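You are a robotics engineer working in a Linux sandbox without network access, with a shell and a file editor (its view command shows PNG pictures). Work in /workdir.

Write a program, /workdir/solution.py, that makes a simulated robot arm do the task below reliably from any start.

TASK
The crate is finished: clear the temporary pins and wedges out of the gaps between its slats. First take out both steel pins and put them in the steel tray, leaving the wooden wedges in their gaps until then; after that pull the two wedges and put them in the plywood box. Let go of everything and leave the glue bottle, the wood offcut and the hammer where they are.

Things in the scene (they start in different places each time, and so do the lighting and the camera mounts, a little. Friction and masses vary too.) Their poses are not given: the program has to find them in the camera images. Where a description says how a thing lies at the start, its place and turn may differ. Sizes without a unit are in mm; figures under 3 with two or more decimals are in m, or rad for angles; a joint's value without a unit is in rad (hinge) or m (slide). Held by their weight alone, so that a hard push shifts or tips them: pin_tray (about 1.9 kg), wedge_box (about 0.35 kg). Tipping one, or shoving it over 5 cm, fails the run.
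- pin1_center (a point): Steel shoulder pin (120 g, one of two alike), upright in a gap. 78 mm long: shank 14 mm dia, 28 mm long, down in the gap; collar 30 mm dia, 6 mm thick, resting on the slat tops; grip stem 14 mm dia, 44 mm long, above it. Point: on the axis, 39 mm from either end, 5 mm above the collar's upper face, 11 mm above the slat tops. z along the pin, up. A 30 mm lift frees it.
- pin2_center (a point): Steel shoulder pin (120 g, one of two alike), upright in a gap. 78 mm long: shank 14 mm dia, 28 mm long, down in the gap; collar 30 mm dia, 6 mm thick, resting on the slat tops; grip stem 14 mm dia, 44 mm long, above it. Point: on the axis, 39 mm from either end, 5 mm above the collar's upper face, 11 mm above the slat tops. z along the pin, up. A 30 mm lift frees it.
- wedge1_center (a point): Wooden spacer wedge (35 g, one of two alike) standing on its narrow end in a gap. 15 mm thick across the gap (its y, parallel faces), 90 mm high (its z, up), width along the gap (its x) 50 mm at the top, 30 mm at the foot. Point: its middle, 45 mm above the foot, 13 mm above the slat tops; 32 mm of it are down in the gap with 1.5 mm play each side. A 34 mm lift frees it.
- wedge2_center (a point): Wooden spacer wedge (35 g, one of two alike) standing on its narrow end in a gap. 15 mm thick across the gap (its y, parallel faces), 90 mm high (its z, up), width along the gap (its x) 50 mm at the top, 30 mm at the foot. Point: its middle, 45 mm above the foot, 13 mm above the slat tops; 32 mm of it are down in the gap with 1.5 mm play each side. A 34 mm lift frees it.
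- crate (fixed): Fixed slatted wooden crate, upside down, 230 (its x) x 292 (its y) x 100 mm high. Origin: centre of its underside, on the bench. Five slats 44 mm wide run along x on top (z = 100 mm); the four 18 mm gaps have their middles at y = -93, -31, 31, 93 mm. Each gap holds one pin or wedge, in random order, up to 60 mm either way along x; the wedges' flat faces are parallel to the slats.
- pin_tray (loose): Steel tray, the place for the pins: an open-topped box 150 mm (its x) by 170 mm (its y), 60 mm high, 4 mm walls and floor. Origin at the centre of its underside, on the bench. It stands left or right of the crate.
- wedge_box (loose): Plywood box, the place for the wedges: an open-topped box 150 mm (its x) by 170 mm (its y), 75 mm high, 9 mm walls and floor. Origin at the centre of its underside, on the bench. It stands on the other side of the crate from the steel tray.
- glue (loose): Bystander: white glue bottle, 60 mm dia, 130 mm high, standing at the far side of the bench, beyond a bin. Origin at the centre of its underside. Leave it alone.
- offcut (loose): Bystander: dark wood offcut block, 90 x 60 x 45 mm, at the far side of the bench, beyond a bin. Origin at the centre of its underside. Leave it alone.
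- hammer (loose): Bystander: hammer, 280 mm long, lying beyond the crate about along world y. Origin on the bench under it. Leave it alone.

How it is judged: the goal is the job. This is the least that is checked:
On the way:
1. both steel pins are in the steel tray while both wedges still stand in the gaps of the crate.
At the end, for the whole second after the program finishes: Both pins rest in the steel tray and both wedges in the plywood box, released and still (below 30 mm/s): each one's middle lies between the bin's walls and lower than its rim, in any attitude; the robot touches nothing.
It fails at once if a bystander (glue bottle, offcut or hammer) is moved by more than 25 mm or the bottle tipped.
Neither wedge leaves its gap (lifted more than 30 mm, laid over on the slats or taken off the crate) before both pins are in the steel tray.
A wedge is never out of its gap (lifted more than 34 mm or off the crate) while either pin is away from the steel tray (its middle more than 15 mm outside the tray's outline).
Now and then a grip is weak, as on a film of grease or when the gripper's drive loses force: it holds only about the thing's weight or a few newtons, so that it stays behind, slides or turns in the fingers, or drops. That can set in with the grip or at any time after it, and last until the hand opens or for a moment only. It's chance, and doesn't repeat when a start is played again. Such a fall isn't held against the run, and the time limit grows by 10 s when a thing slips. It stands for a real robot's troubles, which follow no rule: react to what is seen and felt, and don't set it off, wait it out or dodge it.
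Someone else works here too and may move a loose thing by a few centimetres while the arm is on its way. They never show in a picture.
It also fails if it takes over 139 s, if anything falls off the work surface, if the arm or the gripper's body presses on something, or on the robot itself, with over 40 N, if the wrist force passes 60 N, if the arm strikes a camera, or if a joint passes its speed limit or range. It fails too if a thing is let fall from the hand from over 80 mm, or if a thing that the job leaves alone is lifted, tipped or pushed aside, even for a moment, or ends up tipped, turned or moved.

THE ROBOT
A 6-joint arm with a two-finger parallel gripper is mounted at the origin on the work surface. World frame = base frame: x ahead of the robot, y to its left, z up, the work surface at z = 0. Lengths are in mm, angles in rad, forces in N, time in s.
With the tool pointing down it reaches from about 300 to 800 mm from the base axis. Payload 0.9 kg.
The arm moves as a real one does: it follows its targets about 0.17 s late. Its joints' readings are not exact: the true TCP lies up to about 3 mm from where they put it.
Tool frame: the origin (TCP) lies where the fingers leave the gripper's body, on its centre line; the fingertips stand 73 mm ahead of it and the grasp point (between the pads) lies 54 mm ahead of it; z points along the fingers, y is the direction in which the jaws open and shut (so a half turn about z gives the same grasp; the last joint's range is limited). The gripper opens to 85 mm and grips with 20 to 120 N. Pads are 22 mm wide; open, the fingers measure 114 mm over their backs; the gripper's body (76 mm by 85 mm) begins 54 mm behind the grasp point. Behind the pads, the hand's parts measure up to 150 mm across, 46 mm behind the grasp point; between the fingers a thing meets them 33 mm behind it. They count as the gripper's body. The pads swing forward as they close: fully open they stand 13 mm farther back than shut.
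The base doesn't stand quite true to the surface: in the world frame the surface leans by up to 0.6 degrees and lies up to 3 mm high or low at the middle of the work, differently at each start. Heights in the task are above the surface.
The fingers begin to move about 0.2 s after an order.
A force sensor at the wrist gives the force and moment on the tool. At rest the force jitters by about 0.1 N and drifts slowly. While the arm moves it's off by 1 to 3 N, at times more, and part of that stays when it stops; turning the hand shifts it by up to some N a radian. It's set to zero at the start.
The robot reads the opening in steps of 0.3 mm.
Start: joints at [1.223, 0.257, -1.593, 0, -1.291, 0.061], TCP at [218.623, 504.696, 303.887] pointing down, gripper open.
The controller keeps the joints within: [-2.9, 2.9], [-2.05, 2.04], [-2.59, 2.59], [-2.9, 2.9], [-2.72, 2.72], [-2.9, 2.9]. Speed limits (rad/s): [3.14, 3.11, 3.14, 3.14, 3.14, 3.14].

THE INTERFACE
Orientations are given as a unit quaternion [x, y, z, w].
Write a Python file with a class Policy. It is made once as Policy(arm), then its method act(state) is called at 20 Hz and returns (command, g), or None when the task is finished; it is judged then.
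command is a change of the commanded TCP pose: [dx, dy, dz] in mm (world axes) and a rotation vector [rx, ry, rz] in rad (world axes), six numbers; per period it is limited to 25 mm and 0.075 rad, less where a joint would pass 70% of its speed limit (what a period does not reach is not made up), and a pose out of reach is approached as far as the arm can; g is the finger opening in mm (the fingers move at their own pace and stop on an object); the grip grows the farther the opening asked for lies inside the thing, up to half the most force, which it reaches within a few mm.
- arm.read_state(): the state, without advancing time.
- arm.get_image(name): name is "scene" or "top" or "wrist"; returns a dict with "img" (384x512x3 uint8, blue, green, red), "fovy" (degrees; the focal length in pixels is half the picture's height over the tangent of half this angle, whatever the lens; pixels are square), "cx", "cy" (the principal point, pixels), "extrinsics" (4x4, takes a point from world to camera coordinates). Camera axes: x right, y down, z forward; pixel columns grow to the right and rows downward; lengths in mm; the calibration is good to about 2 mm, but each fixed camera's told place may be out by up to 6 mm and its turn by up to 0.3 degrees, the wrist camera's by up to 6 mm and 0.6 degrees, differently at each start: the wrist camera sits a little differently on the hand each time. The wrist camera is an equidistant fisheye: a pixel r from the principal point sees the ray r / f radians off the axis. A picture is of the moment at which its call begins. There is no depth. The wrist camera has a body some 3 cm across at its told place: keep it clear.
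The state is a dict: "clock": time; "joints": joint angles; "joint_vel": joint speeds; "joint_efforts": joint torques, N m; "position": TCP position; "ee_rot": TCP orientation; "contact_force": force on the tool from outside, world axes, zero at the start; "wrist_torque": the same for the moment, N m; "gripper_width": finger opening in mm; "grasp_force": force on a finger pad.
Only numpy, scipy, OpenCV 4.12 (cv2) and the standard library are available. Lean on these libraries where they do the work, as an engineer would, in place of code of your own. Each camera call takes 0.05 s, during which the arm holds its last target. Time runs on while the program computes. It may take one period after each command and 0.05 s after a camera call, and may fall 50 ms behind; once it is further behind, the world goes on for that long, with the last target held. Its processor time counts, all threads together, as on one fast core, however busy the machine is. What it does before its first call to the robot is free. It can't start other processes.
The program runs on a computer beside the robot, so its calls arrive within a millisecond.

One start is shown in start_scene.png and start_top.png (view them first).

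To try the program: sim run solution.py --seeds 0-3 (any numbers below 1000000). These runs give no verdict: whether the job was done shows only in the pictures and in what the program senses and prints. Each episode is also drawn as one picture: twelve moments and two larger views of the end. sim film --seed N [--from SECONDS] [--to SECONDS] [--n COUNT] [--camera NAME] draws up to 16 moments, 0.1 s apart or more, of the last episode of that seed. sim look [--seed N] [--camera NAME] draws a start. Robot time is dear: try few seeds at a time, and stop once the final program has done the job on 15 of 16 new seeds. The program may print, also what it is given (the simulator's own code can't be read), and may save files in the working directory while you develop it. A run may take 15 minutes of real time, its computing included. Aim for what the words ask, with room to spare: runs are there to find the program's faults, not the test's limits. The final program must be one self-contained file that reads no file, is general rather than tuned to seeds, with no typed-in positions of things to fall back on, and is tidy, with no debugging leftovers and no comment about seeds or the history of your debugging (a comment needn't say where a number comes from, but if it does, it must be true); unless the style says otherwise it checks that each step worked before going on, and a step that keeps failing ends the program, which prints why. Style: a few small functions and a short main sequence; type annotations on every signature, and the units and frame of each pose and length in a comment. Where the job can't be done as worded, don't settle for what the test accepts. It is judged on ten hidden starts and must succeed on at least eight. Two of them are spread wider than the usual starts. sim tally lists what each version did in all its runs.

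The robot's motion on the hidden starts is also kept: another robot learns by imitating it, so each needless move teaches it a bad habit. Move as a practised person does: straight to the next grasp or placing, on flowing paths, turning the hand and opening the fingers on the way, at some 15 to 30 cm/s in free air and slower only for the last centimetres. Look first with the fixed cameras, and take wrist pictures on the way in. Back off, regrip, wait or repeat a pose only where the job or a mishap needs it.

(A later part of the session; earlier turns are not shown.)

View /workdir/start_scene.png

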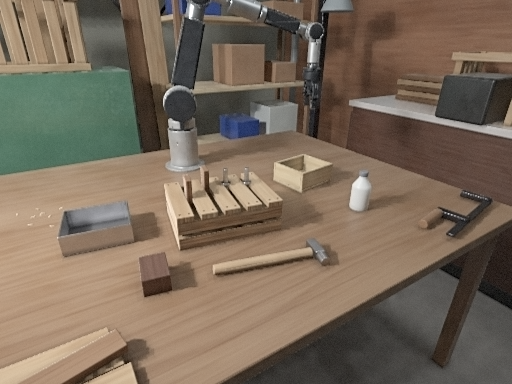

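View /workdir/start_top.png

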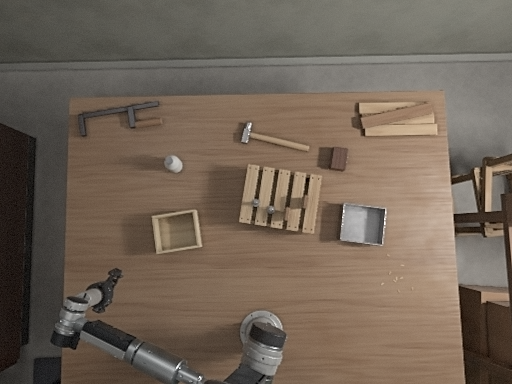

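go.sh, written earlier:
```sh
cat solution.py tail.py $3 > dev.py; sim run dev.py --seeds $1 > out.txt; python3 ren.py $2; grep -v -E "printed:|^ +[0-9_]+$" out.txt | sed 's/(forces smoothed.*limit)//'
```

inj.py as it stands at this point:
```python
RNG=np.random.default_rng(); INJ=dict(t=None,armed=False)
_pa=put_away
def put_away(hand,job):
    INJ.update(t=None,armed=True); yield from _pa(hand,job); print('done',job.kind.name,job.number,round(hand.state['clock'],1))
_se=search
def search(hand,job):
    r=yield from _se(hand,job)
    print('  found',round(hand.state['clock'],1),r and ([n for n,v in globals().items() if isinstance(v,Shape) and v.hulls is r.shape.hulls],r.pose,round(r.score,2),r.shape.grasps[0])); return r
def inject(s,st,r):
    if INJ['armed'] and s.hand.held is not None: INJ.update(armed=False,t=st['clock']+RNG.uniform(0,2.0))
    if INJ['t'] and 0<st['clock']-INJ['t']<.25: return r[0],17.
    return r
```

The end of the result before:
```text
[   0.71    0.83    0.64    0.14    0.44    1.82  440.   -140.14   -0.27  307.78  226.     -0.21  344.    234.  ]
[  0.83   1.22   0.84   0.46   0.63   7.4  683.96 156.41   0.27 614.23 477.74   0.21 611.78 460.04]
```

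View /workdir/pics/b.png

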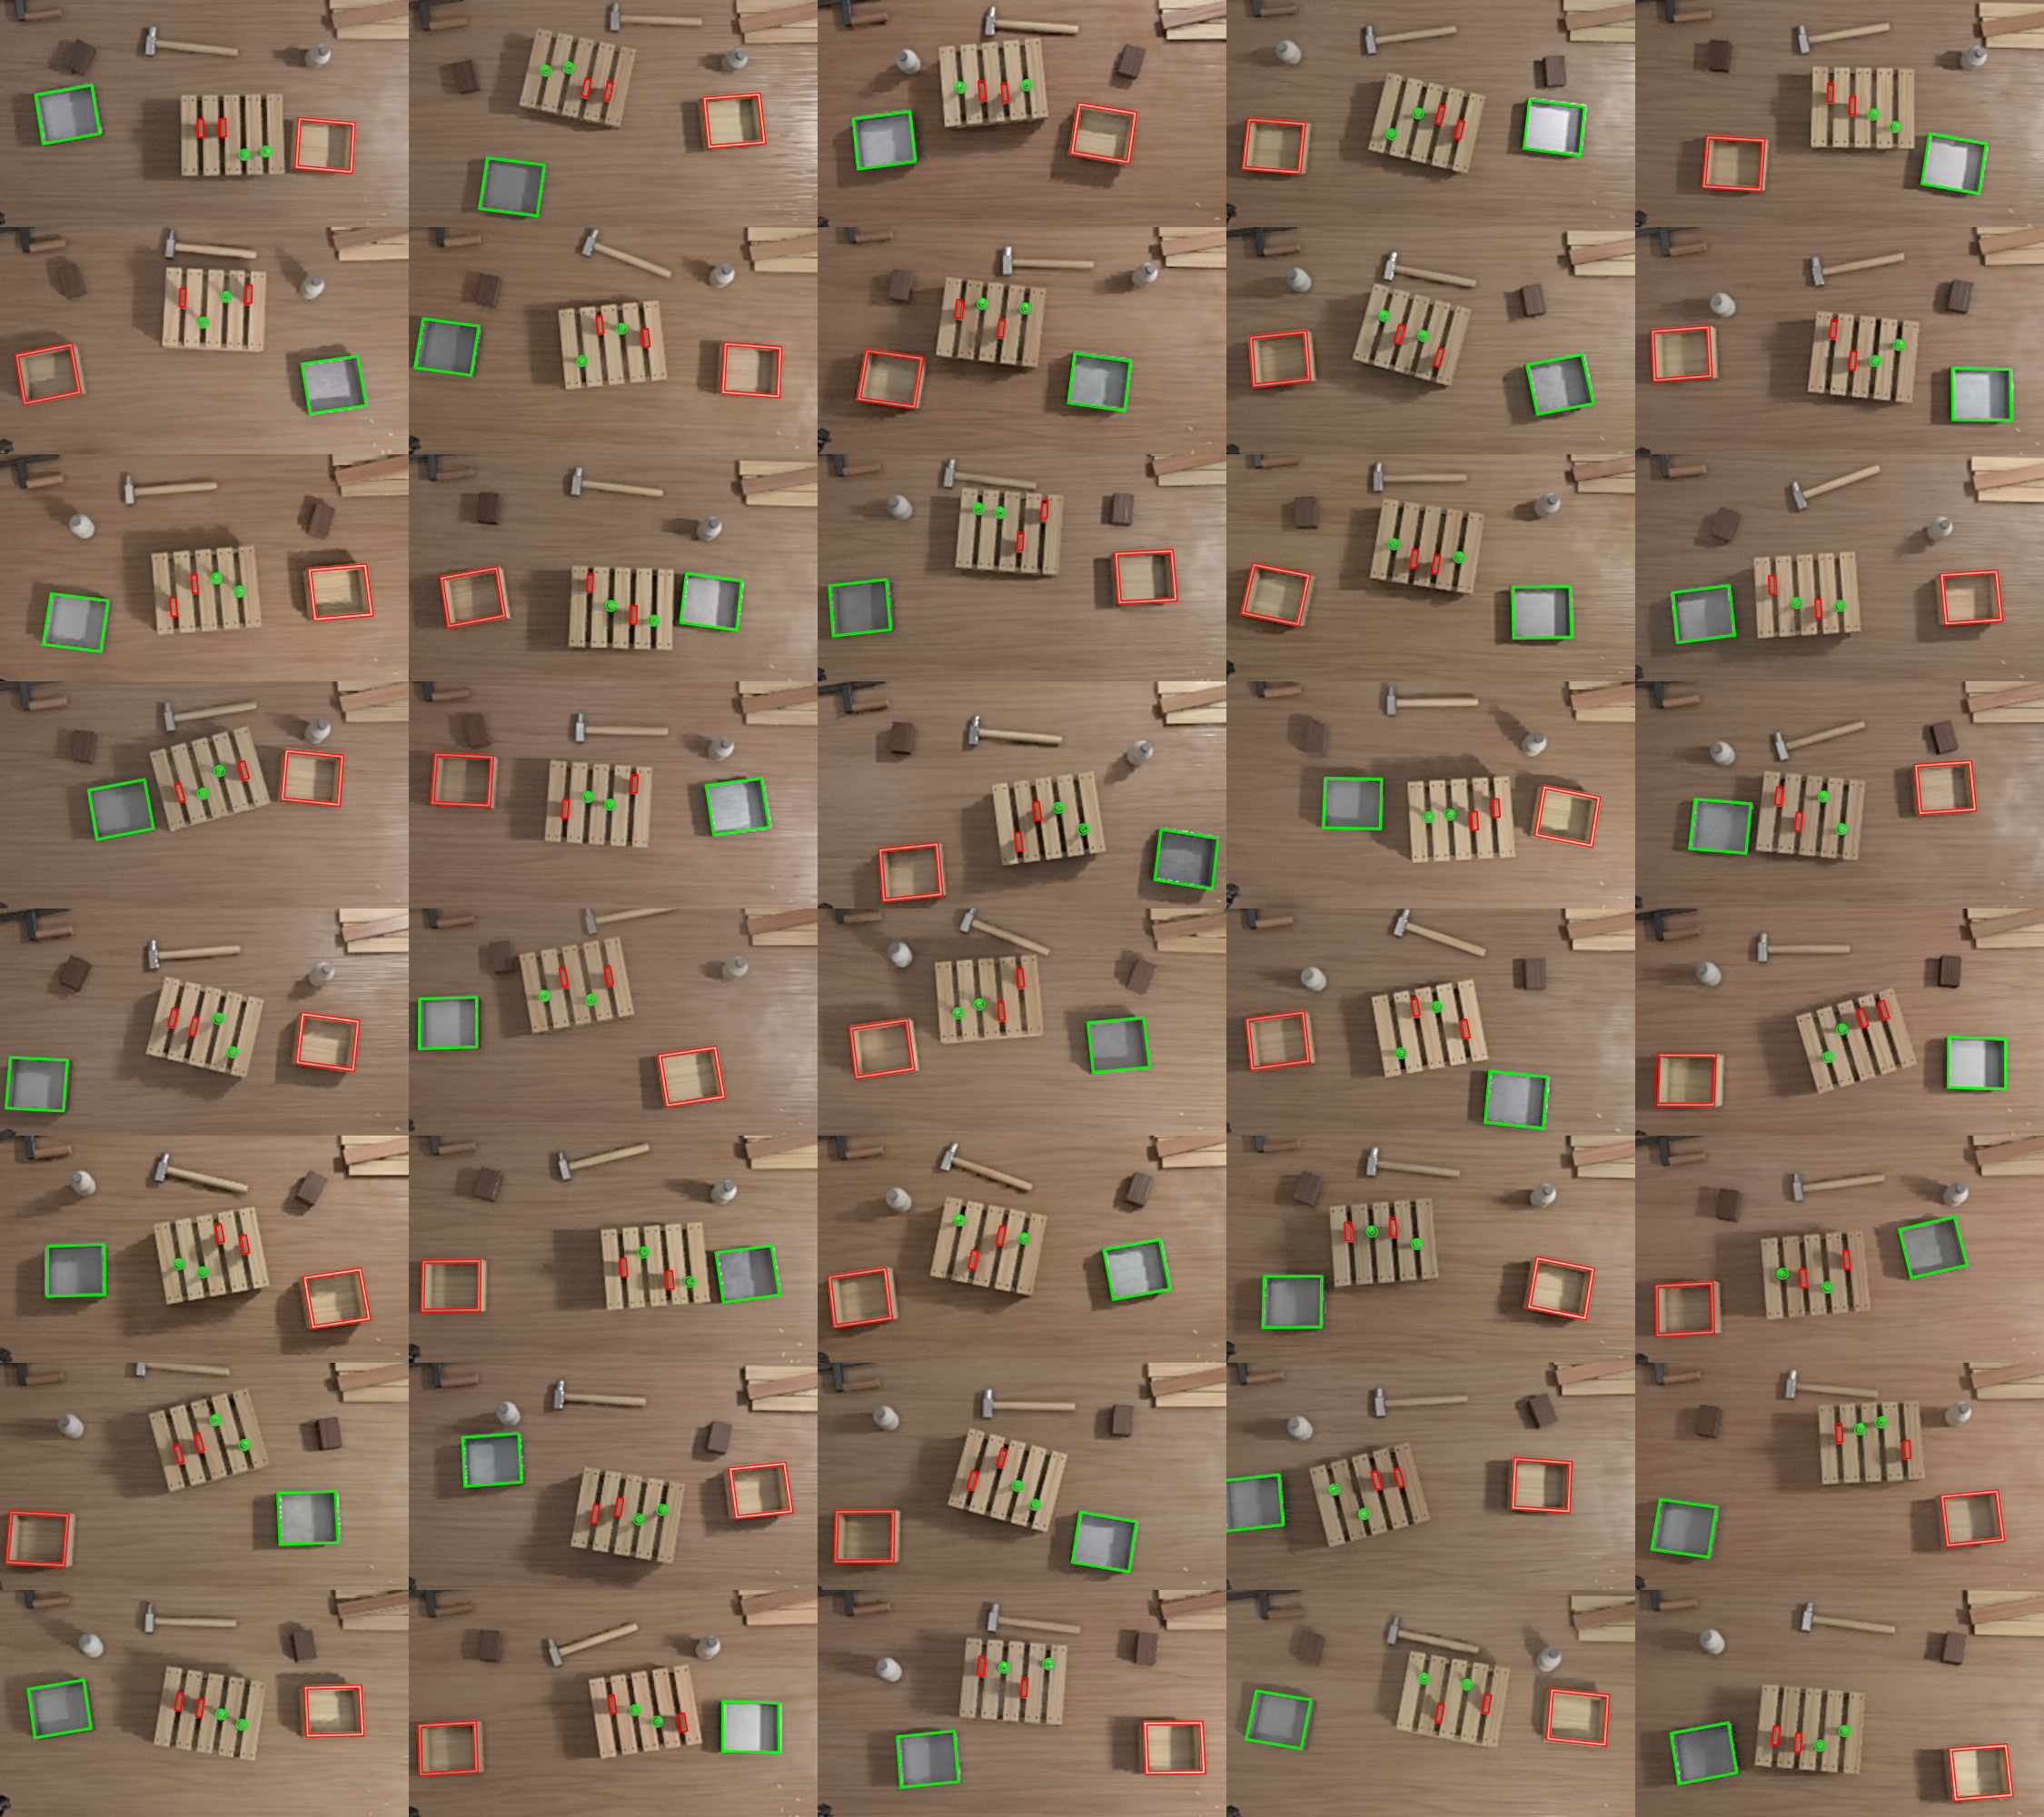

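```bash
cd /workdir; sed -i 's/def search(hand,job)/def search(hand,job,near)/; s/_se(hand,job)/_se(hand,job,near)/; s/uniform(0,2.0)/uniform(0.6,1.7)/' inj.py; sh go.sh 23-26 i inj.py
```

```text
seed 23: ran (71.68 s, 4.33 s of it while the program computed)
  peaks : {'wrist_N': 37.0, 'joint_speed': 0.49}; upsets: ['pin_tray was moved 27 mm at 6.2 s']
    pin 1: it slipped out of the fingers
      found 7.8 (['LYING_PIN'], array([ 541.53, -247.98,    0.  ,   -1.49]), 0.79, array([16.,  0., 20.]))
    pin 1: the hand ran into something
    done pin 1 18.2
    pin 2: it slipped out of the fingers
      found 25.4 (['LYING_PIN'], array([ 552.88, -240.42,    0.  ,   -1.44]), 0.85, array([16.,  0., 20.]))
    pin 2: the hand ran into something
    done pin 2 35.7
    wedge 1: it slipped out of the fingers
      found 41.5 (['FLAT_WEDGE'], array([566.13, 246.46,   0.  ,  -2.03]), 0.99, array([ 0.,  0., 19.]))
    done wedge 1 52.1
    wedge 2: it slipped out of the fingers
      found 58.9 (['FLAT_WEDGE'], array([487.66, 201.68,   0.  ,   0.92]), 0.88, array([ 0.,  0., 19.]))
    wedge 2: the hand ran into something
    done wedge 2 69.8
seed 24: ran (25.55 s, 3.85 s of it while the program computed)
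  peaks : {'wrist_N': 5.59, 'joint_speed': 0.22}; upsets: ['pin_tray was moved 35 mm at 4.0 s']
    pin 1: it slipped out of the fingers
      found 7.9 None
    done pin 1 7.9
    pin 2: it slipped out of the fingers
      found 14.3 (['LYING_PIN'], array([ 436.12, -237.42,    0.  ,   -0.14]), 0.96, array([16.,  0., 20.]))
    pin 2: it lies where the hand has no room
      found 16.9 (['LYING_PIN'], array([ 436.35, -237.32,    0.  ,   -0.13]), 0.94, array([16.,  0., 20.]))
    pin 2: it lies where the hand has no room
      found 19.4 (['LYING_PIN'], array([ 435.33, -237.88,    0.  ,   -0.13]), 0.93, array([16.,  0., 20.]))
    pin 2: it lies where the hand has no room
      found 22.0 (['LYING_PIN'], array([ 435.37, -236.82,    0.  ,   -0.13]), 0.94, array([16.,  0., 20.]))
    pin 2: it lies where the hand has no room
    Stopped: pin 2 is not in its bin after 5 tries
seed 25: ran (72.84 s, 6.14 s of it while the program computed)
  peaks : {'wrist_N': 35.45, 'joint_speed': 0.44}
    pin 1: it slipped out of the fingers
      found 12.9 (['LYING_PIN'], array([ 640.67, -337.13,    0.  ,   -0.79]), 0.83, array([16.,  0., 20.]))
    done pin 1 22.6
    pin 2: it slipped out of the fingers
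      found 30.7 (['LYING_PIN'], array([ 356.19, -277.46,    0.  ,    0.56]), 0.69, array([16.,  0., 20.]))
    pin 2: the hand ran into something
    done pin 2 40.2
    wedge 1: it slipped out of the fingers
      found 46.1 (['FLAT_WEDGE'], array([716.66, 216.65,   0.  ,  -1.97]), 0.92, array([ 0.,  0., 19.]))
    done wedge 1 57.0
    wedge 2: it slipped out of the fingers
      found 62.9 (['WEDGE'], array([ 663.76, -155.82,  100.  ,   -0.07]), 0.63, (0, 0, 38))
    done wedge 2 70.9
seed 26: ran (70.75 s, 4.4 s of it while the program computed)
  peaks : {'wrist_N': 28.85, 'joint_speed': 0.43}
    pin 1: it slipped out of the fingers
      found 7.4 (['LYING_PIN'], array([508.93, 343.99,   0.  ,   1.52]), 0.91, array([16.,  0., 20.]))
    done pin 1 17.9
    pin 2: it slipped out of the fingers
      found 25.3 (['LYING_PIN'], array([532.59, 339.79,   0.  ,   1.65]), 0.91, array([16.,  0., 20.]))
    done pin 2 36.0
    wedge 1: it slipped out of the fingers
      found 42.4 (['FLAT_WEDGE'], array([ 522.37, -267.97,    0.  ,   -1.86]), 0.8, array([ 0.,  0., 19.]))
    done wedge 1 53.7
    wedge 2: it slipped out of the fingers
      found 59.8 (['FLAT_WEDGE'], array([537.08, -70.91, 100.  ,  -2.3 ]), 0.89, array([ 0.,  0., 19.]))
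    done wedge 2 68.8
seed 23 drawn, picture: /workdir/pics/film_94_23.png
seed 24 drawn, picture: /workdir/pics/film_94_24.png
seed 25 drawn, picture: /workdir/pics/film_94_25.png
seed 26 drawn, picture: /workdir/pics/film_94_26.png
4 run
```

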